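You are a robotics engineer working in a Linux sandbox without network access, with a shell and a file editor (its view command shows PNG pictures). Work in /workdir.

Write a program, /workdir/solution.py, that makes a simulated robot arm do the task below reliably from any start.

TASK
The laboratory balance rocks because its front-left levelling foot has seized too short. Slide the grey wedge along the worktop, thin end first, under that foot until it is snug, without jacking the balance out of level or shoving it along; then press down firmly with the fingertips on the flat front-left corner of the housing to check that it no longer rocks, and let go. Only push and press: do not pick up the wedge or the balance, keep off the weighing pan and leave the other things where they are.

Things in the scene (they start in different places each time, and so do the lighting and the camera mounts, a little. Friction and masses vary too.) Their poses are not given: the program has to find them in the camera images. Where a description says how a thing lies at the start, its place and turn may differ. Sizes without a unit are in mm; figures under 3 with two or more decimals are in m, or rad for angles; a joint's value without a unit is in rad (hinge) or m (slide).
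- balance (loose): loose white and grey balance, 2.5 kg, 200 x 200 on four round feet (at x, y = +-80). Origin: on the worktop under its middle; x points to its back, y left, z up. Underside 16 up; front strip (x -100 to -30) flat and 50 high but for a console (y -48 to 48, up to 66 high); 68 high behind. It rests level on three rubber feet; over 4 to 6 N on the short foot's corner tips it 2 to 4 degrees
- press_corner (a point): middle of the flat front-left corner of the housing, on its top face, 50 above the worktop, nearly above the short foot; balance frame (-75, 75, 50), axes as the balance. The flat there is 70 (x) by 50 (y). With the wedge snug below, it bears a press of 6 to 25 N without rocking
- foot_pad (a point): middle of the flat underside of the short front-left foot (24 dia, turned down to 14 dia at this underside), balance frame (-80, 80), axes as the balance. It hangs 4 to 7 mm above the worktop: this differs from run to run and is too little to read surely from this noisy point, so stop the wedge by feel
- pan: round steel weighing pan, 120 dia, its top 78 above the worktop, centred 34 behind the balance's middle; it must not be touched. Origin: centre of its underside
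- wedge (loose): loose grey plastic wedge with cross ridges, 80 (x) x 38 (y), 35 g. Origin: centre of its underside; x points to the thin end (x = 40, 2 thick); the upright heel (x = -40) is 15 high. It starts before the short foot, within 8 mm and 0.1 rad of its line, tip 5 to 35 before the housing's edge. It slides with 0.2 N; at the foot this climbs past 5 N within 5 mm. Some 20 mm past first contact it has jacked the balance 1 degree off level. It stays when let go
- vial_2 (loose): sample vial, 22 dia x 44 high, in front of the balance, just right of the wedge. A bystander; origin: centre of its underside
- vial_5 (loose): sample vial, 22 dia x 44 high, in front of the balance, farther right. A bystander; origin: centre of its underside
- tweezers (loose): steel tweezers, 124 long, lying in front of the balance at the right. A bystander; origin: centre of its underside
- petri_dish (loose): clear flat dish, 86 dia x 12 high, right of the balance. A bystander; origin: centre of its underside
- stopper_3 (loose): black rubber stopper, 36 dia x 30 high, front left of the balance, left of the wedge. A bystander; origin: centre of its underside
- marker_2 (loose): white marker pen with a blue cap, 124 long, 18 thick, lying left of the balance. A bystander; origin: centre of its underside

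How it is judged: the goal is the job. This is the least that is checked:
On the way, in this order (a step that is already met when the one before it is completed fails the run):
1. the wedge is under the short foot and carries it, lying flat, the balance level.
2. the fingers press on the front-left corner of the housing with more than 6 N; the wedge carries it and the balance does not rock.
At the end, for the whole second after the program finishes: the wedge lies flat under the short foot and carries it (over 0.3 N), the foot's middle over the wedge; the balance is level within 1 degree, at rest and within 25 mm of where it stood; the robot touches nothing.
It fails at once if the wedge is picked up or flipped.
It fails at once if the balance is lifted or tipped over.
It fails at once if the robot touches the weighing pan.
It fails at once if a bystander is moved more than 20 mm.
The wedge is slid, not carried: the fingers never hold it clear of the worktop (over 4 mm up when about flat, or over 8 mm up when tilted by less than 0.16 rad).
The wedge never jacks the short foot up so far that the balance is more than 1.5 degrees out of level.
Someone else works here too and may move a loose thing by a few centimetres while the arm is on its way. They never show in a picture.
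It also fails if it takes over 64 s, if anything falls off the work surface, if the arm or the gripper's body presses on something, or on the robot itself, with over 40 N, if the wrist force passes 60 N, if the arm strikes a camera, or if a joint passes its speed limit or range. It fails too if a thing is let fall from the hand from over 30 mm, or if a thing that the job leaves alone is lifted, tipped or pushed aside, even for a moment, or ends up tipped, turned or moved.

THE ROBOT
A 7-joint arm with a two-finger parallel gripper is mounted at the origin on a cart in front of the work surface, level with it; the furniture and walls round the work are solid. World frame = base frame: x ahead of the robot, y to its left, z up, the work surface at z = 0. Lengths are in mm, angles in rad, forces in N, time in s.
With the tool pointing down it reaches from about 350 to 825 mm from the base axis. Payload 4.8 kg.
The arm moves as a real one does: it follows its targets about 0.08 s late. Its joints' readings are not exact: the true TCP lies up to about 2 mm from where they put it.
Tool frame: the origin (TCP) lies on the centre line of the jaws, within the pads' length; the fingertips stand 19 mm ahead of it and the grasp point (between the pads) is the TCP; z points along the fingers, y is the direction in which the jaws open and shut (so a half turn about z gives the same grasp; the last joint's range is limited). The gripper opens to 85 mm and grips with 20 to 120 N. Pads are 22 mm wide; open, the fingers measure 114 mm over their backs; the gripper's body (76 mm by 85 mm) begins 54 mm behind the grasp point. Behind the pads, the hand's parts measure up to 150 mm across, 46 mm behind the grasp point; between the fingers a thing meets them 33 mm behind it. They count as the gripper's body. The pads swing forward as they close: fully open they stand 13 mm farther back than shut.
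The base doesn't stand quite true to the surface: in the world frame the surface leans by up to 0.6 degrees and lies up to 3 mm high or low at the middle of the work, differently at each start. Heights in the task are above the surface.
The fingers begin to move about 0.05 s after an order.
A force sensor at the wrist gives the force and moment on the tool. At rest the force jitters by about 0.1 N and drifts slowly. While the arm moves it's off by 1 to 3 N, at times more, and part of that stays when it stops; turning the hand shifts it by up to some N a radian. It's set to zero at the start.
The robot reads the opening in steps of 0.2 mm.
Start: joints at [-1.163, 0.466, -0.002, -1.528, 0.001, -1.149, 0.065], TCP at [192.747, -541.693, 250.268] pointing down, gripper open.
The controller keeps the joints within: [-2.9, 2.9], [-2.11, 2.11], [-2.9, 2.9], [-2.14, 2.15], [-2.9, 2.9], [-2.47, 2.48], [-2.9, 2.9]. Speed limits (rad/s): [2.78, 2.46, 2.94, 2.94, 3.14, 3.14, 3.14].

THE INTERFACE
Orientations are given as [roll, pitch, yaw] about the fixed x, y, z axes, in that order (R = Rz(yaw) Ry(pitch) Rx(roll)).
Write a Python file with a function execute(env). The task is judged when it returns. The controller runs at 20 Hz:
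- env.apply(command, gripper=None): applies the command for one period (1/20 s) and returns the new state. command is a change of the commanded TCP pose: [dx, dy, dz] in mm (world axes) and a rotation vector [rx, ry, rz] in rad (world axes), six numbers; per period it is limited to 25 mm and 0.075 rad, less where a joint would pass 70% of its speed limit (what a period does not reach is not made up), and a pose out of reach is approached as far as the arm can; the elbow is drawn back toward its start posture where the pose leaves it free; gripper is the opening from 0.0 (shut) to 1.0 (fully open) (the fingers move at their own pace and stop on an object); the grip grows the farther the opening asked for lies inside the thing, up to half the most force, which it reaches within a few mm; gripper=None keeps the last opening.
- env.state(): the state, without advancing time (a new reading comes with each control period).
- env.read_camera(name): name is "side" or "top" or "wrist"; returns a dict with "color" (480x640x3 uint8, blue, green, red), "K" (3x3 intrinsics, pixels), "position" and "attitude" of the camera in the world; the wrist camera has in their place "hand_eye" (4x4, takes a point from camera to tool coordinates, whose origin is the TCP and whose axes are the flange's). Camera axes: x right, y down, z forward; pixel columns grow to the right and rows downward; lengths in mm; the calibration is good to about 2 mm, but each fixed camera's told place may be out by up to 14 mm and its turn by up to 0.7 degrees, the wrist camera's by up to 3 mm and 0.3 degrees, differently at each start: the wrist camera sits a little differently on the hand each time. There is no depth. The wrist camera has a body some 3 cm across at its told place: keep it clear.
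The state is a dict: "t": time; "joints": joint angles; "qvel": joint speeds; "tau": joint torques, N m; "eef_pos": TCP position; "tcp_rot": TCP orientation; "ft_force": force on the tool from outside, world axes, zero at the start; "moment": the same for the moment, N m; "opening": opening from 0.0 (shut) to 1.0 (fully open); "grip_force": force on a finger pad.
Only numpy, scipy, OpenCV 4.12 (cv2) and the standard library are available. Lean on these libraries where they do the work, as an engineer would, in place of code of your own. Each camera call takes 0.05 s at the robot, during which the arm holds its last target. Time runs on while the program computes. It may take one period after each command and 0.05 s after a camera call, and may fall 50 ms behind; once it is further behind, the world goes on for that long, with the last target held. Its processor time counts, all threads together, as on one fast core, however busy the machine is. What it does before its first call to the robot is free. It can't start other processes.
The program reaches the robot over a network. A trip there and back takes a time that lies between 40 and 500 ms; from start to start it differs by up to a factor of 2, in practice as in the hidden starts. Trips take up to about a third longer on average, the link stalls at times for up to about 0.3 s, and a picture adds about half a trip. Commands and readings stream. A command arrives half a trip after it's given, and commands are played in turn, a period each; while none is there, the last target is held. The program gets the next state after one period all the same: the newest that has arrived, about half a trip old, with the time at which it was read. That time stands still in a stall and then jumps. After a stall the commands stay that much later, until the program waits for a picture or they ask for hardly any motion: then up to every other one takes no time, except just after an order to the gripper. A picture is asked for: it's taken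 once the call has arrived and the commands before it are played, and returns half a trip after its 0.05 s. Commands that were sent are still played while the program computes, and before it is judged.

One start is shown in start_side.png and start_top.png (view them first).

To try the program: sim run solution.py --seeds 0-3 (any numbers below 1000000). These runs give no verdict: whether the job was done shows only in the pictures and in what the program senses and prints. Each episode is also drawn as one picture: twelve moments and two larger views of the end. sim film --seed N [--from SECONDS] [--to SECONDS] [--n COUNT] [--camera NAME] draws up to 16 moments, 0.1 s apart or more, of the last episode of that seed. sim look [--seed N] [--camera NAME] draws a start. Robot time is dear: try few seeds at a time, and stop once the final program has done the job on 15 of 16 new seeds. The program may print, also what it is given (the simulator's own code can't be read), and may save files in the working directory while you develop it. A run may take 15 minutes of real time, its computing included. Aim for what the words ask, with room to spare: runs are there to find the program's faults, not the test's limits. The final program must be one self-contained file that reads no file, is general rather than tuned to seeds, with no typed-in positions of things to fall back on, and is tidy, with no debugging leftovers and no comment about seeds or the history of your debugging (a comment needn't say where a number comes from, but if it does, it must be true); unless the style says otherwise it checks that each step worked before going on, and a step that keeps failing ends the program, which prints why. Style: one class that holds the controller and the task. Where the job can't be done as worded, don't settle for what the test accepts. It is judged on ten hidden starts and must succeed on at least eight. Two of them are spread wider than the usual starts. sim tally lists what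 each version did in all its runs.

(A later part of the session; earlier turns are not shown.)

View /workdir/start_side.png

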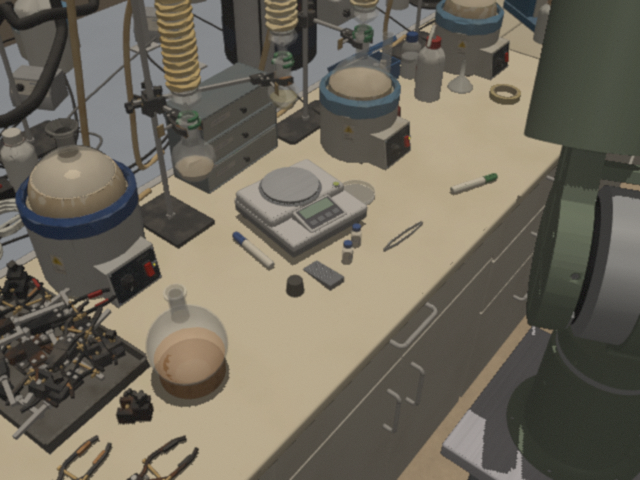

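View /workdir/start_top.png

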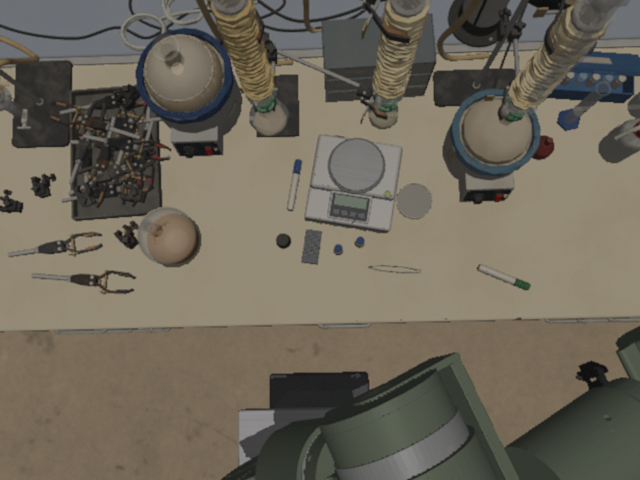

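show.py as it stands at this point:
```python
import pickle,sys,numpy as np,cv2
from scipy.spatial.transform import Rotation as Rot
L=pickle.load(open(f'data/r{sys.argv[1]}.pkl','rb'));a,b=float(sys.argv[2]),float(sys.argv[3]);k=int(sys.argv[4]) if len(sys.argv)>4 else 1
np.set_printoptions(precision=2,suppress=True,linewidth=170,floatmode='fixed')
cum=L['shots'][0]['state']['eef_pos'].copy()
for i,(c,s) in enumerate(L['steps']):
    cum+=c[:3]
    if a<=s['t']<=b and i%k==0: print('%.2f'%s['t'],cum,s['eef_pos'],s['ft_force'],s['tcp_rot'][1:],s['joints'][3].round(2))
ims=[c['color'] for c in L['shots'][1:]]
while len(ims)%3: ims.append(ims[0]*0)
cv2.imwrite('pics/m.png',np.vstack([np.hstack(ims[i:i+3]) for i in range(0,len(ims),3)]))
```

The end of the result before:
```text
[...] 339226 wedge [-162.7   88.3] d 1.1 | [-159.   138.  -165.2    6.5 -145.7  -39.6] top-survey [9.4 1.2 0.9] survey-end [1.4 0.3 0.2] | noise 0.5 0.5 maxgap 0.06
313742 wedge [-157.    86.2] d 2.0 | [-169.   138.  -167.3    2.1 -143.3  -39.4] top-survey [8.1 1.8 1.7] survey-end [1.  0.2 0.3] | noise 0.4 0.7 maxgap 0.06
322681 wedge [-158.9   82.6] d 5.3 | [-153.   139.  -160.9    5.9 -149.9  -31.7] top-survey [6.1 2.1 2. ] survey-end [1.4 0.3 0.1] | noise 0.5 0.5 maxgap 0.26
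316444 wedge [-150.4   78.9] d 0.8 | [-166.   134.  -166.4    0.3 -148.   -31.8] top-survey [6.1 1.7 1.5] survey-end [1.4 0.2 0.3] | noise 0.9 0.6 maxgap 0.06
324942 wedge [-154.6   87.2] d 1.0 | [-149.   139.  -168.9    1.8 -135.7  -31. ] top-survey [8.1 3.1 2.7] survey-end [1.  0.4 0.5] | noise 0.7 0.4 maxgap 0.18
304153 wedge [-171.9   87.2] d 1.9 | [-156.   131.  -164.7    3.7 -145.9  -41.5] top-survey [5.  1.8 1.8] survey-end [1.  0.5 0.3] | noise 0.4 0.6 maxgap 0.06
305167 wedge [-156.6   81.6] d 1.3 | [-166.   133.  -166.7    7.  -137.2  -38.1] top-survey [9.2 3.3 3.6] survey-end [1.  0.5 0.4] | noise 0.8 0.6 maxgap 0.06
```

```bash
cd /workdir; cat > sweep.py <<'E'
import numpy as np,solution as S
def sim(off,yaw,tip,dead,goal=25):
    w=np.array([-100-tip-40,80+off,0,yaw]);step=.5;left=0;clear=99
    aim=lambda w:(40-S.to_local(w,S.FOOT)[0],S.to_local(w,S.FOOT)[1]);m0=None
    side=np.c_[np.linspace(-62,40,52),np.full(52,19),np.zeros(52)];side[side[:,0]<-40,1]=14
    stop=np.array([[x,131,0] for x in range(-170,-147,2)])
    while aim(w)[0]<goal:
        d,m=aim(w)
        if d>=2 and m0 is None:m0=m
        b=np.arctan2(m-np.clip(m,-dead,dead),max(28-d,15));p=S.to_world(w,(12+step,0,0))
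        w[3]+=step*np.clip(b/8,-1/70,1/70);w[:3]=p-S.turn(w[3])[:,0]*12
        clear=min(clear,np.linalg.norm(S.to_world(w,side)[:,None]-stop,axis=2).min()-18)
    return np.round([m0,w[3],clear],2)
for dead in (2,4,6):
    print(dead,[sim(8,y,t,dead).tolist() for y in (-.1,.1) for t in (5,35)])
for off in (-20,-30,-40):
    print(off,[sim(off,0,t,4)[:2].tolist() for t in (5,20,35)])
E
python3 sweep.py
```

```text
2 [[-1.47, -0.1, 3.29], [1.52, -0.1, 6.29], [-2.55, -0.21, -2.26], [-2.01, -0.11, 1.73]]
4 [[-1.47, -0.1, 3.29], [1.52, -0.1, 6.29], [-4.39, -0.15, -0.51], [-4.01, -0.08, 2.4]]
6 [[-1.47, -0.1, 3.29], [1.52, -0.1, 6.29], [-6.26, -0.1, 1.16], [-6.01, -0.06, 2.99]]
-20 [[20.0, 0.0], [20.0, 0.0], [20.0, 0.0]]
-30 [[30.0, 0.0], [30.0, 0.0], [30.0, 0.0]]
-40 [[40.0, 0.0], [40.0, 0.0], [40.0, 0.0]]
```

```bash
cd /workdir; sed -i 's/80+off,0,yaw\])/80+off,0,yaw],float)/; s/sim(off,0,t,4)/sim(off,0,t,6)/' sweep.py; python3 sweep.py | tail -3; cat solution.py
```

```text
-20 [[6.52, 0.34], [6.06, 0.24], [6.01, 0.19]]
-30 [[8.86, 0.68], [6.15, 0.43], [6.02, 0.33]]
-40 [[14.9, 1.01], [6.38, 0.64], [6.03, 0.48]]
"""Slide a wedge under the short foot of a balance, then press the corner to test it.

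Lengths are in mm, angles in rad, forces in N. The pose of a thing on the worktop
is the array (x, y, z, yaw) of its origin.
"""
from collections import deque, namedtuple

import cv2
import numpy as np
from scipy.ndimage import map_coordinates
from scipy.optimize import least_squares
from scipy.spatial.transform import Rotation

PERIOD = 0.05
UP = np.array([0.0, 0.0, 1.0])

# Hand.
FINGERTIP = np.array([0.0, 0.0, 19.0])  # in the tool frame
PAD_HALF_WIDTH = 11.0
OPENING = 0.15           # fingers a little apart, to bear on the heel at two points
NEAREST_UPRIGHT = 425.0  # nearer to the base the hand leans, to spare the elbow's range
WRIST_LENGTH = 450.0

# Balance, in its own frame.
FOOT = np.array([-80.0, 80.0, 0.0])
PRESS_POINT = np.array([-76.0, 77.0, 50.0])
HOUSING_FRONT = -100.0
SURVEY_POINT = np.array([-175.0, 60.0, 210.0])

# Wedge, in its own frame.
WEDGE_HALF_LENGTH, WEDGE_HALF_WIDTH = 40.0, 19.0
HEEL_HEIGHT, TIP_HEIGHT = 15.0, 2.0
PIVOT = 12.0             # the point on its axis that does not move sideways in a turn
TURN_RADIUS = 70.0

# Depth is how far the wedge's tip is past the middle of the foot. The slope meets
# the foot somewhere between FREE_DEPTH and MAX_DEPTH.
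FREE_DEPTH, MAX_DEPTH = -7.0, 30.0
SEAT_TRAVEL = 1.5        # pushed on after the foot is felt
MAX_MISS = 14.0          # of the wedge's axis from the middle of the foot
MOVED = 6.0              # a thing seen this far from where it was has been moved

TOUCH_BIAS = 1.5         # things are felt about this much higher than they are seen
STANDOFF = 9.0           # between fingers and heel on the way down
HOVER_HEIGHT, PUSH_HEIGHT, TRAVEL_HEIGHT = 55.0, 5.0, 80.0
TOUCH_FORCE, SNUG_FORCE, BUMP_FORCE = 2.0, 2.3, 12.0
PRESS_FIRM, PRESS_AIM = 7.5, 9.5  # the least that counts, and what the fingers creep down to
PRESS_TIME = 1.0
MAX_SINK = 2.5           # of the pressed corner; a rocking one gives 4 or more
ATTEMPTS = 4
TIME_LIMIT = 62.0

View = namedtuple("View", "color K rot origin rows")


class StepFailed(Exception):
    pass


def turn(yaw):
    return Rotation.from_euler("z", yaw).as_matrix()


def to_world(pose, points):
    return np.asarray(points, float) @ turn(pose[3]).T + pose[:3]


def to_local(pose, points):
    return (np.asarray(points, float) - pose[:3]) @ turn(pose[3])


def project(view, points):
    pixels = (points - view.origin) @ view.rot @ view.K.T
    return pixels[..., :2] / pixels[..., 2:]


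def outline(sides, spacing):
    """Points and unit tangents along line segments. The dark side is to their left."""
    edges = []
    for a, b in np.asarray(sides, float):
        length = np.linalg.norm(b - a)
        for s in np.linspace(2.5, length - 2.5, int(length / spacing)):
            edges.append([a + (b - a) * s / length, (b - a) / length])
    return np.array(edges)


def balance_edges():
    """The console's dark panel, its display and the grey ring under the pan."""
    panel = [(-89.2, -43.1, 55.5), (-35.9, -43.1, 66), (-35.9, 43.1, 66), (-89.2, 43.1, 55.5)]
    display = [(-62, 36.8, 62.2), (-39, 36.8, 66.4), (-39, -36.8, 66.4), (-62, -36.8, 62.2)]
    sides = [(quad[i - 1], quad[i]) for quad in (panel, display) for i in range(4)]
    ring = [[(34 + 66 * np.cos(a), 66 * np.sin(a), 68), (-np.sin(a), np.cos(a), 0)]
            for a in np.linspace(0, 2 * np.pi, 60, endpoint=False)]
    return np.concatenate([outline(sides, 5.0), ring])


def wedge_edges(wedge, balance, eye):
    """The part of the wedge's silhouette that the housing does not hide from the eye."""
    x, y = WEDGE_HALF_LENGTH, WEDGE_HALF_WIDTH
    top = np.array([(-x, -y, HEEL_HEIGHT), (x, -y, TIP_HEIGHT),
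                    (x, y, TIP_HEIGHT), (-x, y, HEEL_HEIGHT)])
    sides = []
    for a, b in zip(top, np.roll(top, -1, axis=0)):
        faces_eye = np.cross(b - a, UP) @ (to_local(wedge, eye) - a) > 0
        sides.append(np.array([a, b]) * (1, 1, not faces_eye))
    edges = outline(sides, 2.5)
    points, eye = to_local(balance, to_world(wedge, edges[:, 0])), to_local(balance, eye)
    rise = (PRESS_POINT[2] - points[:, 2]) / (eye[2] - points[:, 2])
    ray_x = points[:, 0] + rise * (eye[0] - points[:, 0])
    return edges[np.maximum(ray_x, points[:, 0]) < HOUSING_FRONT - 2]


def brightness(color):
    return np.log(cv2.GaussianBlur(color.mean(axis=2, dtype=np.float32), (0, 0), 0.7) + 8)


def warmth(color):
    """High on the beige worktop, low on the grey wedge, and little changed by shadows."""
    blue, green, red = cv2.split(np.log(cv2.GaussianBlur(color.astype(np.float32), (0, 0), 0.8) + 8))
    return 3 * ((red + green) / 2 - blue + 0.12 * green)


def search(view, image, edges, guess, span, yaw_span, cell):
    """Best match of the edges near a guess, in a picture rectified to their mean height."""
    height = guess[2] + edges[:, 0, 2].mean()
    half = int(np.abs(edges[:, 0, :2]).max() * 1.3 / cell) + 8
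    shift = int(span / cell)
    axis = np.arange(-half - shift, half + shift + 1) * cell
    grid = np.stack(np.broadcast_arrays(guess[0] + axis, guess[1] + axis[:, None], height), -1)
    pixels = project(view, grid).astype(np.float32)
    flat = cv2.remap(image[:view.rows], pixels, None, cv2.INTER_LINEAR,
                     borderMode=cv2.BORDER_CONSTANT, borderValue=np.nan)
    slope = np.nan_to_num(np.dstack(np.gradient(cv2.GaussianBlur(flat, (0, 0), 1.0))[::-1]))
    slope /= np.linalg.norm(slope, axis=2, keepdims=True) + 0.03

    best_score, best = -np.inf, None
    for yaw in guess[3] + np.arange(-yaw_span, yaw_span + 0.01, 0.05):
        rays = to_world(np.r_[guess[:3], yaw], edges[:, 0]) - view.origin
        spots = view.origin + rays * (height - view.origin[2]) / rays[:, 2:]
        cols, rows = np.clip(np.rint((spots - guess[:3])[:, :2] / cell).astype(int) + half, 0, 2 * half).T
        template = np.zeros((2 * half + 1, 2 * half + 1, 2), np.float32)
        template[rows, cols] = np.cross(edges[:, 1] @ turn(yaw).T, UP)[:, :2]
        _, score, _, (col, row) = cv2.minMaxLoc(cv2.matchTemplate(slope, template, cv2.TM_CCORR))
        if score > best_score:
            best_score = score
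            best = np.array([guess[0] + (col - shift) * cell, guess[1] + (row - shift) * cell, guess[2], yaw])
    return best


def refine(view, image, edges_at, guess, z_sigma, reaches=(5, 3, 2)):
    """Fit a pose to the picture's edges. Returns it and the share of the edges in view it explains."""
    pose = guess
    sigma = np.array([5.0, 5.0, z_sigma, 0.2])
    for reach in reaches:
        edges = edges_at(pose)
        pixels = project(view, to_world(pose, edges[:, 0]))
        inside = np.all((pixels > 4) & (pixels < (image.shape[1] - 4, view.rows - 4)), axis=1)
        if inside.sum() < 15:
            return guess, 0.0
        edges, pixels = edges[inside], pixels[inside]
        tangents = project(view, to_world(pose, edges[:, 0] + edges[:, 1])) - pixels
        normals = tangents[:, ::-1] * (-1, 1) / np.linalg.norm(tangents, axis=1, keepdims=True)
        lines = pixels[:, None] + np.arange(-reach - 0.75, reach + 0.8, 0.25)[:, None] * normals[:, None]
        profile = map_coordinates(image, [lines[..., 1], lines[..., 0]], order=1, mode="nearest")
        steps = profile[:, 6:] - profile[:, :-6]
        found = lines[np.arange(len(lines)), steps.argmax(axis=1) + 3]
        strong = steps.max(axis=1) > 0.06

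        def errors(p):
            return np.sum((project(view, to_world(p, edges[:, 0])) - found) * normals, axis=1)[strong]

        pose = least_squares(lambda p: np.r_[errors(p), (p - guess) / sigma], pose,
                             loss="soft_l1", f_scale=0.5, x_scale=sigma, xtol=1e-5, ftol=1e-4).x
    return pose, np.sum(np.abs(errors(pose)) < 1.2) / len(edges)


class WedgeTask:
    def __init__(self, env):
        self.env = env
        self.balance_edges = balance_edges()
        self.state = env.state()
        self.fresh = True                # whether the last period brought a new reading
        self.forces = deque(maxlen=6)    # the latest readings
        self.rot, self.pos = self.tcp()  # the pose that has been commanded
        self.balance = self.wedge = None
        self.balance_from_top = None     # as the top camera places it
        self.floor = None                # the worktop's height, as felt
        self.seated = False

    # ---- Motion

    def tcp(self):
        return Rotation.from_euler("xyz", self.state["tcp_rot"]), np.array(self.state["eef_pos"])

    def fingertips(self):
        rot, pos = self.tcp()
        return pos + rot.apply(FINGERTIP)

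    def target(self):
        """Where the fingertips have been commanded to."""
        return self.pos + self.rot.apply(FINGERTIP)

    def heading(self):
        return self.rot.as_euler("xyz")[2]

    def report(self, text):
        print(f"{self.state['t']:5.1f} s  {text}")

    def command(self, rot, pos):
        before = self.state["t"]
        self.state = self.env.apply(np.r_[pos - self.pos, (rot * self.rot.inv()).as_rotvec()], OPENING)
        self.rot, self.pos = rot, pos
        self.fresh = self.state["t"] > before
        if self.fresh:
            self.forces.append(self.state["ft_force"])

    def hold(self, readings):
        """Keep still for that many new readings."""
        while readings:
            self.command(self.rot, self.pos)
            readings -= self.fresh

    def force(self):
        return np.mean(self.forces, axis=0)

    def settle(self):
        """Wait for the arm to stop, and count later commands from where it stands."""
        self.hold(4)
        for _ in range(12):
            before = self.fingertips()
            self.hold(2)
            if np.linalg.norm(self.fingertips() - before) < 0.15:
                break
        self.rot, self.pos = self.tcp()

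    @staticmethod
    def hand(tips, yaw):
        """TCP pose with the fingertips at a point and the camera towards yaw."""
        lean = np.clip((NEAREST_UPRIGHT - np.hypot(*tips[:2])) / WRIST_LENGTH, 0, 0.25)
        rot = Rotation.from_euler("xyz", [np.pi, lean, yaw])
        return rot, tips - rot.apply(FINGERTIP)

    def glide(self, tips, yaw, speed):
        """TCP poses, one a period, of a smooth straight move."""
        rot, pos = self.hand(tips, yaw)
        spin = (rot * self.rot.inv()).as_rotvec()
        duration = 1.6 * max(np.linalg.norm(pos - self.pos) / speed, np.linalg.norm(spin) / 0.9, 0.25)
        shares = (1 - np.cos(np.linspace(0, np.pi, int(duration / PERIOD) + 1)[1:])) / 2
        return [(Rotation.from_rotvec(spin * s) * self.rot, self.pos + (pos - self.pos) * s) for s in shares]

    def line(self, direction, distance, speed):
        """TCP poses, one a period, of a move at constant speed."""
        steps = np.linspace(0, distance, int(distance / (speed * PERIOD)) + 2)[1:]
        return [(self.rot, self.pos + direction * step) for step in steps]

    def follow(self, path):
        """Follow a path through free space."""
        for rot, pos in path:
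            self.command(rot, pos)
            if np.linalg.norm(self.state["ft_force"]) > BUMP_FORCE:
                raise StepFailed("the hand bumped into something")

    def move(self, tips, yaw, speed=250.0):
        self.follow(self.glide(tips, yaw, speed))

    def feel(self, path, direction, zero, limit):
        """Follow a path until the force against direction passes limit; returns whether it did.

        No motion is ordered while readings fail to arrive.
        """
        loads = [0.0, 0.0]
        for rot, pos in path:
            self.command(rot, pos)
            if not self.fresh:
                self.hold(1)
            loads.append((zero - self.state["ft_force"]) @ direction)
            if np.mean(loads[-3:]) > limit or loads[-1] > 1.6 * limit:
                return True
        return False

    def touch_down(self, height, margin, creep):
        """Lower the fingertips onto a face within margin of that height; returns the unloaded force.

        The hand slows down without stopping, since joints that have stopped start again with a jerk.
        """
        path, drop, speed = [], 0.0, 0.0
        distance = self.target()[2] - height - margin
        while drop < distance:
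            speed = min(speed + 8, 50, creep + 3 * (distance - drop))
            drop += speed * PERIOD
            path.append((self.rot, self.pos - UP * drop))
        if self.feel(path, -UP, self.force(), 3 * TOUCH_FORCE):
            raise StepFailed("the fingers met something too high")
        zero = self.force()
        if not self.feel(self.line(-UP, 2 * margin + 1, creep), -UP, zero, TOUCH_FORCE):
            raise StepFailed("the fingers felt nothing below them")
        return zero

    def release(self, offset, speed):
        """Move away from a contact."""
        for rot, pos in self.glide(self.target() + offset, self.heading(), speed):
            self.command(rot, pos)

    def withdraw(self):
        """Back off from whatever the fingers touch and rise clear of everything."""
        forward = turn(self.heading())[:, 0]
        self.release(2 * UP - 6 * forward, 15)
        self.release(70 * UP - 10 * forward, 150)

    # ---- Sight

    def view(self, name):
        shot = self.env.read_camera(name)
        self.state = self.env.state()
        color, K = shot["color"], np.array(shot["K"])
        if name != "wrist":
            rot = Rotation.from_euler("xyz", shot["attitude"]).as_matrix()
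            return View(color, K, rot, np.array(shot["position"]), len(color))
        rot, pos = self.tcp()
        mount = np.array(shot["hand_eye"])
        view = View(color, K, rot.as_matrix() @ mount[:3, :3], pos + rot.apply(mount[:3, 3]), None)
        finger_row = project(view, pos + rot.apply(FINGERTIP + (PAD_HALF_WIDTH, 0, 0)))[1]
        return view._replace(rows=int(finger_row) - 4)

    def find_balance(self, view, guess, span, yaw_span, cell, z_sigma):
        """The balance's pose, or None if it is not recognised."""
        image = brightness(view.color)
        pose = search(view, image, self.balance_edges, guess, span, yaw_span, cell)
        pose, share = refine(view, image, lambda _: self.balance_edges, pose, z_sigma)
        self.report(f"balance {pose.round(2).tolist()} {share:.2f}")
        return pose if share > 0.5 else None

    def find_wedge(self, view, guess, span):
        """The wedge's pose: close to the guess, or else within span of it."""
        def edges_at(pose):
            return wedge_edges(pose, self.balance, view.origin)

        image = warmth(view.color)
        pose, share = refine(view, image, edges_at, guess, 1.5, (8, 4, 2))
        if share < 0.98:
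            rough = search(view, image, edges_at(guess), guess, span, 0.6, 1.5)
            pose, share = max((pose, share), refine(view, image, edges_at, rough, 1.5, (8, 4, 2)),
                              key=lambda fit: fit[1])
        self.report(f"wedge {pose.round(2).tolist()} {share:.2f} aim {np.round(self.aim(pose), 1)} yaw {pose[3]-self.balance[3]:.2f}")
        if share < 0.65:
            raise StepFailed("the wedge was not recognised")
        return pose

    def aim(self, wedge):
        """The wedge's depth under the foot, and how far the foot is left of its axis."""
        ahead, left, _ = to_local(wedge, to_world(self.balance, FOOT))
        return WEDGE_HALF_LENGTH - ahead, left

    def confirm_scene(self):
        """Check from close by that the wedge and the balance are where the survey put them."""
        self.settle()
        wedge = self.find_wedge(self.view("wrist"), self.wedge, 45)
        shift = wedge[:2] - self.wedge[:2]
        if np.linalg.norm(shift) > MOVED:
            raise StepFailed("the wedge has been moved")
        # A small shift is camera error, which the survey had for both things alike.
        self.balance[:2] += shift
        self.wedge = wedge
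        before = self.balance_from_top
        seen = self.find_balance(self.view("top"), before, 60, 0.2, 2.5, 0.05)
        if seen is not None and np.linalg.norm(to_world(seen, FOOT) - to_world(before, FOOT)) > MOVED:
            self.balance_from_top = seen
            raise StepFailed("the balance has been moved")

    # ---- Steps

    def spot_balance(self):
        """Find the balance roughly, to know where to take the wrist camera."""
        view = self.view("top")
        sight = view.rot[:, 2]
        middle = view.origin - sight * view.origin[2] / sight[2]
        self.balance_from_top = self.find_balance(view, np.r_[middle, 0.0], 300, 0.7, 2.5, 0.05)
        if self.balance_from_top is None:
            raise StepFailed("the top camera does not show the balance")
        self.balance = self.balance_from_top.copy()
        self.wedge = np.r_[to_world(self.balance, FOOT - (80, 0, 0)), self.balance[3]]

    def survey(self):
        """Place the balance and the wedge in one picture of the wrist camera."""
        self.move(to_world(self.balance, SURVEY_POINT), self.balance[3], 400)
        self.settle()
        view = self.view("wrist")
        balance = self.find_balance(view, self.balance, 70, 0.3, 1.5, 3.0)
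        if balance is None:
            raise StepFailed("the wrist camera does not show the balance")
        self.balance = balance
        self.wedge = self.find_wedge(view, self.wedge, 70)

    def behind(self, wedge, gap, height):
        """Where the fingertips are with that gap to the heel, that high above the worktop."""
        point = to_world(wedge, (-WEDGE_HALF_LENGTH - PAD_HALF_WIDTH - gap, 0, height))
        if self.floor is not None:
            point[2] = self.floor + height
        return point

    def feel_floor(self):
        """Learn the worktop's height by touching the top of the wedge near its heel."""
        inset = 6.0
        top = HEEL_HEIGHT - inset * (HEEL_HEIGHT - TIP_HEIGHT) / (2 * WEDGE_HALF_LENGTH)
        self.move(self.behind(self.wedge, -2 * PAD_HALF_WIDTH - inset, top + 25), self.wedge[3], 100)
        self.touch_down(self.wedge[2] + top + TOUCH_BIAS, 5.5, 2.0)
        rot, pos = self.tcp()
        self.floor = (pos + rot.apply(FINGERTIP - (PAD_HALF_WIDTH, 0, 0)))[2] - top
        self.report(f"floor {self.floor:.2f}")
        self.release(14 * UP, 60)

    def approach(self):
        """Bring the fingertips down behind the heel."""
        self.move(self.behind(self.wedge, STANDOFF, HOVER_HEIGHT), self.wedge[3])
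        self.confirm_scene()
        if self.floor is None:
            self.feel_floor()
        self.move(self.behind(self.wedge, STANDOFF, HEEL_HEIGHT + 10), self.wedge[3], 80)
        self.move(self.behind(self.wedge, STANDOFF, PUSH_HEIGHT), self.wedge[3], 30)
        self.confirm_scene()

    def push(self, goal_depth, speed, zero):
        """Push the wedge to that depth, steering it at the foot. Returns whether resistance stopped it."""
        step = speed * PERIOD
        wedge = self.wedge.copy()
        tips = self.target()
        gap = max(-to_local(wedge, tips)[0] - WEDGE_HALF_LENGTH - PAD_HALF_WIDTH, 0)
        offset, twist = tips - self.behind(wedge, gap, PUSH_HEIGHT), self.heading() - wedge[3]
        path = []
        while self.aim(wedge)[0] < goal_depth:
            gap -= step
            if gap < 0:
                depth, miss = self.aim(wedge)
                bearing = np.arctan2(miss - np.clip(miss, -2, 2), max(WEDGE_HALF_LENGTH - PIVOT - depth, 15))
                pivot = to_world(wedge, (PIVOT + step, 0, 0))
                wedge[3] += step * np.clip(bearing / 8, -1 / TURN_RADIUS, 1 / TURN_RADIUS)
                wedge[:3] = pivot - turn(wedge[3])[:, 0] * PIVOT
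            fade = max(1 - (len(path) + 1) / 10, 0)
            path.append(self.hand(self.behind(wedge, max(gap, 0), PUSH_HEIGHT) + fade * offset,
                                  wedge[3] + fade * twist))
        return self.feel(path, turn(wedge[3])[:, 0], zero, SNUG_FORCE)

    def pushed_wedge(self):
        """The wedge's pose if its heel lies against the fingers."""
        yaw = self.heading()
        middle = self.fingertips() + turn(yaw)[:, 0] * (PAD_HALF_WIDTH + WEDGE_HALF_LENGTH)
        return np.r_[middle[:2], self.wedge[2], yaw]

    def slide_wedge(self):
        """Bring the wedge up to the foot, stopping short of where it could first bear."""
        if self.aim(self.wedge)[0] < FREE_DEPTH:
            self.hold(6)
            stuck = self.push(FREE_DEPTH, 15, self.force())
            self.settle()
            self.wedge = self.find_wedge(self.view("wrist"), self.pushed_wedge(), 30)
            if stuck:
                raise StepFailed("the wedge met resistance before the foot")
        if abs(self.aim(self.wedge)[1]) > MAX_MISS:
            raise StepFailed("the wedge is not in line with the foot")

    def seat_wedge(self):
        """Creep on until the foot is felt, and check that the resistance stays at rest."""
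        self.hold(6)
        zero = self.force()
        for _ in range(3):
            if not self.push(MAX_DEPTH, 5, zero):
                raise StepFailed("the wedge met no foot")
            forward = turn(self.heading())[:, 0]
            for rot, pos in self.line(forward, SEAT_TRAVEL, 5):
                self.command(rot, pos)
            self.hold(10)
            self.wedge = self.pushed_wedge()
            load = (zero - self.force()) @ forward
            if load > SNUG_FORCE:
                self.report(f"the wedge is snug against {load:.1f} N")
                self.seated = True
                self.withdraw()
                return
        raise StepFailed("the wedge stays loose")

    def press_corner(self):
        """Bear on the corner and check that it does not give way."""
        corner = to_world(np.r_[self.balance[:2], self.floor, self.balance[3]], PRESS_POINT)
        self.move(corner + UP * (TRAVEL_HEIGHT - PRESS_POINT[2]), self.balance[3], 150)
        self.hold(8)
        zero = self.touch_down(corner[2], 4.0, 1.5)
        touch_height, start = self.fingertips()[2], self.state["t"]
        firm = []  # (time, load) since the press became firm
        while not firm or firm[-1][0] - firm[0][0] < PRESS_TIME:
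            if touch_height - self.fingertips()[2] > MAX_SINK:
                self.seated = False
                raise StepFailed("the balance still rocks")
            if self.state["t"] > start + 7:
                raise StepFailed("the press did not become firm")
            load = (self.state["ft_force"] - zero)[2]
            firm = firm + [(self.state["t"], load)] if load > PRESS_FIRM else []
            if load < PRESS_AIM and self.fresh:
                self.command(self.rot, self.pos - UP * 0.7 * PERIOD)
            elif load < PRESS_AIM:
                self.hold(1)
            else:
                # Waiting for a picture freezes the joint targets. Under commands, even zero
                # ones, the elbow keeps drifting and the force builds up.
                self.view("top")
        loads = [load for _, load in firm]
        self.report(f"the corner bore {min(loads):.0f} to {max(loads):.0f} N "
                    f"and gave {touch_height - self.fingertips()[2]:.1f} mm")
        self.release(30 * UP, 100)

    def check_result(self):
        before = self.balance
        self.survey()
        depth, miss = self.aim(self.wedge)
        if depth < 0 or abs(miss) > MAX_MISS:
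            raise StepFailed("the foot does not stand on the wedge")
        if np.linalg.norm(self.balance[:2] - before[:2]) > 2 * MOVED:
            raise StepFailed("the balance has slid")
        self.report(f"done: the wedge's tip is {depth:.0f} mm past the foot, its axis {abs(miss):.0f} mm beside it")

    def attempt(self):
        # Each step comes with the seconds that must be left to begin it.
        steps = [(self.spot_balance, 30)] if self.balance is None else []
        steps += [(self.survey, 12)]
        if not self.seated:
            steps += [(self.approach, 18), (self.slide_wedge, 13), (self.seat_wedge, 13)]
        for step, seconds in steps + [(self.press_corner, 8), (self.check_result, 3)]:
            if self.state["t"] + seconds > TIME_LIMIT:
                raise StepFailed(f"no time left for {step.__name__}")
            step()

    def run(self):
        for _ in range(ATTEMPTS):
            try:
                return self.attempt()
            except StepFailed as reason:
                self.report(f"failed: {reason}")
                if self.target()[2] < TRAVEL_HEIGHT - 10:
                    self.withdraw()
        self.report("giving up")


def execute(env):
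    WedgeTask(env).run()
```

```bash
cd /workdir; python3 - <<'E'
s=open('solution.py').read()
def rep(a,b):
    global s
    assert s.count(a)==1,a
    s=s.replace(a,b)
def between(a,b,new):
    global s
    i=s.index(a);j=s.index(b,i); s=s[:i]+new+s[j:]
rep("WRIST_LENGTH = 450.0","WRIST_LENGTH = 450.0     # roughly, from the wrist's pitch joint to the fingertips")
rep("TURN_RADIUS = 70.0\n","TURN_RADIUS = 70.0       # wide enough for the heel to stay against both fingers\nMAX_SKEW = 0.55          # of its axis from the balance's\n")
rep("MAX_MISS = 14.0          # of the wedge's axis from the middle of the foot\n",
    "# Miss is how far the wedge's axis passes from the middle of the foot. A small one\n# is left alone, because turning swings the heel towards the bystanders.\nGOOD_MISS, MAX_MISS = 5.0, 14.0\n")
between("    def follow(","    def feel(",'''    def move(self, tips, yaw, speed=250.0):
        """Move through free space."""
        for rot, pos in self.glide(tips, yaw, speed):
            self.command(rot, pos)
            if np.linalg.norm(self.state["ft_force"]) > BUMP_FORCE:
                raise StepFailed("the hand bumped into something")

''')
rep('''        self.report(f"balance {pose.round(2).tolist()} {share:.2f}")\n''','')
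between('        self.report(f"wedge {pose','        if share < 0.65','')
rep('''        self.report(f"floor {self.floor:.2f}")\n''','')
rep('''    def view(self, name):
''','''    def view(self, name):
        """A picture with its camera's pose in the world and the rows that the fingers leave clear."""
''')
between("    def confirm_scene(","    # ---- Steps",'''    def confirm_balance(self):
        """Check with the top camera, unless the arm hides it, that the balance has stayed put."""
        before = self.balance_from_top
        seen = self.find_balance(self.view("top"), before, 60, 0.2, 2.5, 0.05)
        if seen is not None and np.linalg.norm(to_world(seen, FOOT) - to_world(before, FOOT)) > MOVED:
            self.balance_from_top, self.seated = seen, False
            raise StepFailed("the balance has been moved")

    def confirm_scene(self):
        """Check from close by that the wedge and the balance are where the survey put them."""
        self.settle()
        wedge = self.find_wedge(self.view("wrist"), self.wedge, 45)
        ends = [(-WEDGE_HALF_LENGTH, 0, 0), (WEDGE_HALF_LENGTH, 0, 0)]
        shifts = (to_world(wedge, ends) - to_world(self.wedge, ends))[:, :2]
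        if np.linalg.norm(shifts, axis=1).max() > MOVED:
            self.floor = None  # it may have been felt on the wrong part of the slope
            raise StepFailed("the wedge has been moved")
        # A small shift is mostly camera error, which the survey had for both things alike.
        self.balance[:2] += shifts.mean(axis=0)
        self.wedge = wedge
        self.confirm_balance()

''')
rep('''        self.wedge = self.find_wedge(view, self.wedge, 70)
''','''        self.wedge = self.find_wedge(view, self.wedge, 70)
        depth, miss = self.aim(self.wedge)
        self.report(f"the wedge's tip is {abs(depth):.0f} mm {'past' if depth > 0 else 'short of'} the foot, "
                    f"its axis {abs(miss):.0f} mm beside it")
''')
between("    def push(","    def pushed_wedge(",'''    def steer(self, wedge, step):
        """The wedge's pose one step further along a curve that leads under the foot."""
        depth, miss = self.aim(wedge)
        excess = miss - np.clip(miss, -GOOD_MISS, GOOD_MISS)
        bearing = np.arctan2(excess, max(WEDGE_HALF_LENGTH - PIVOT - depth, 15))
        yaw = wedge[3] + step * np.clip(bearing / 8, -1 / TURN_RADIUS, 1 / TURN_RADIUS)
        yaw = np.clip(yaw, min(wedge[3], self.balance[3] - MAX_SKEW), max(wedge[3], self.balance[3] + MAX_SKEW))
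        return np.r_[to_world(wedge, (PIVOT + step, 0, 0)) - turn(yaw)[:, 0] * PIVOT, yaw]

    def push(self, goal_depth, speed, zero):
        """Push the wedge to that depth; returns whether resistance stopped it sooner."""
        step = speed * PERIOD
        wedge = self.wedge
        gap = max(-to_local(wedge, self.target())[0] - WEDGE_HALF_LENGTH - PAD_HALF_WIDTH, 0)
        # The hand joins the wedge's line over the first few periods.
        offset, twist = self.target() - self.behind(wedge, gap, PUSH_HEIGHT), self.heading() - wedge[3]
        path = []
        while self.aim(wedge)[0] < goal_depth:
            gap -= step
            if gap < 0:
                wedge = self.steer(wedge, step)
            fade = max(1 - (len(path) + 1) / 10, 0)
            path.append(self.hand(self.behind(wedge, max(gap, 0), PUSH_HEIGHT) + fade * offset,
                                  wedge[3] + fade * twist))
        return self.feel(path, turn(wedge[3])[:, 0], zero, SNUG_FORCE)

''')
rep('''        corner = to_world(np.r_[self.balance[:2]''','''        self.confirm_balance()
        corner = to_world(np.r_[self.balance[:2]''')
rep('''    def check_result(self):
''','''    def check_result(self):
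        """Look again from above; this also leaves the hand clear of everything."""
''')
between('        self.report(f"done: the','\n    def attempt','        self.report("done")\n')
rep('''        self.report("giving up")''','''                if self.state["t"] + 12 > TIME_LIMIT:
                    break
        self.report("giving up")''')
rep("# Each step comes with the seconds that must be left to begin it.",'"""Do what remains of the job. Each step comes with the seconds that must be left to begin it."""')
open('solution.py','w').write(s)
E
cat > t1.py <<'E'

class X(WedgeTask):
    n=0
    def seat_wedge(self):
        self.n+=1
        if self.n>1: return super().seat_wedge()
        self.seated=True; self.withdraw()
def execute(env): X(env).run()
E
cat > t2.py <<'E'

class X(WedgeTask):
    n=0
    def approach(self):
        self.n+=1
        if self.n==1:
            w=self.wedge
            self.move(to_world(w,(-18,37,60)),w[3]); self.move(to_world(w,(-18,37,9)),w[3],60)
            self.move(to_world(w,(-18,8,9)),w[3],40); self.move(to_world(w,(-18,14,9)),w[3],40); self.move(to_world(w,(-18,14,60)),w[3],100)
        super().approach()
def execute(env): X(env).run()
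E
cat solution.py t1.py wrap.py > dev.py; sim run dev.py --seeds 21; cat solution.py t2.py wrap.py > dev2.py; sim run dev2.py --seeds 17 | tee o2.txt;  python3 show.py $(grep log o2.txt | awk '{print $2}') 0 0
```

View /workdir/pics/m.png

```text
seed 21: ran (58.86 s, 0.51 s of it while the program computed)
  peaks (forces smoothed over 0.04 s; joint_speed as a share of its limit): {'wrist_N': 28.93, 'joint_speed': 0.4}
  printed:
      3.9 s  the wedge's tip is 38 mm short of the foot, its axis 2 mm beside it
     29.9 s  failed: the balance still rocks
     33.0 s  the wedge's tip is 4 mm short of the foot, its axis 1 mm beside it
     46.3 s  the wedge is snug against 8.0 N
     55.1 s  the corner bore 11 to 12 N and gave 0.1 mm
     57.4 s  the wedge's tip is 25 mm past the foot, its axis 0 mm beside it
     57.4 s  done
    log 347815
seed 21 drawn, picture: /workdir/pics/film_35_21.png
1 run
seed 17: ran (47.76 s, 0.57 s of it while the program computed)
  peaks (forces smoothed over 0.04 s; joint_speed as a share of its limit): {'wrist_N': 19.21, 'joint_speed': 0.37}
  printed:
      3.9 s  the wedge's tip is 50 mm short of the foot, its axis 1 mm beside it
     10.6 s  failed: the wedge has been moved
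     13.7 s  the wedge's tip is 46 mm short of the foot, its axis 0 mm beside it
     35.9 s  the wedge is snug against 8.3 N
     44.0 s  the corner bore 8 to 19 N and gave 0.3 mm
     46.3 s  the wedge's tip is 21 mm past the foot, its axis 2 mm beside it
     46.3 s  done
    log 325953
seed 17 drawn, picture: /workdir/pics/film_36_17.png
1 run
```

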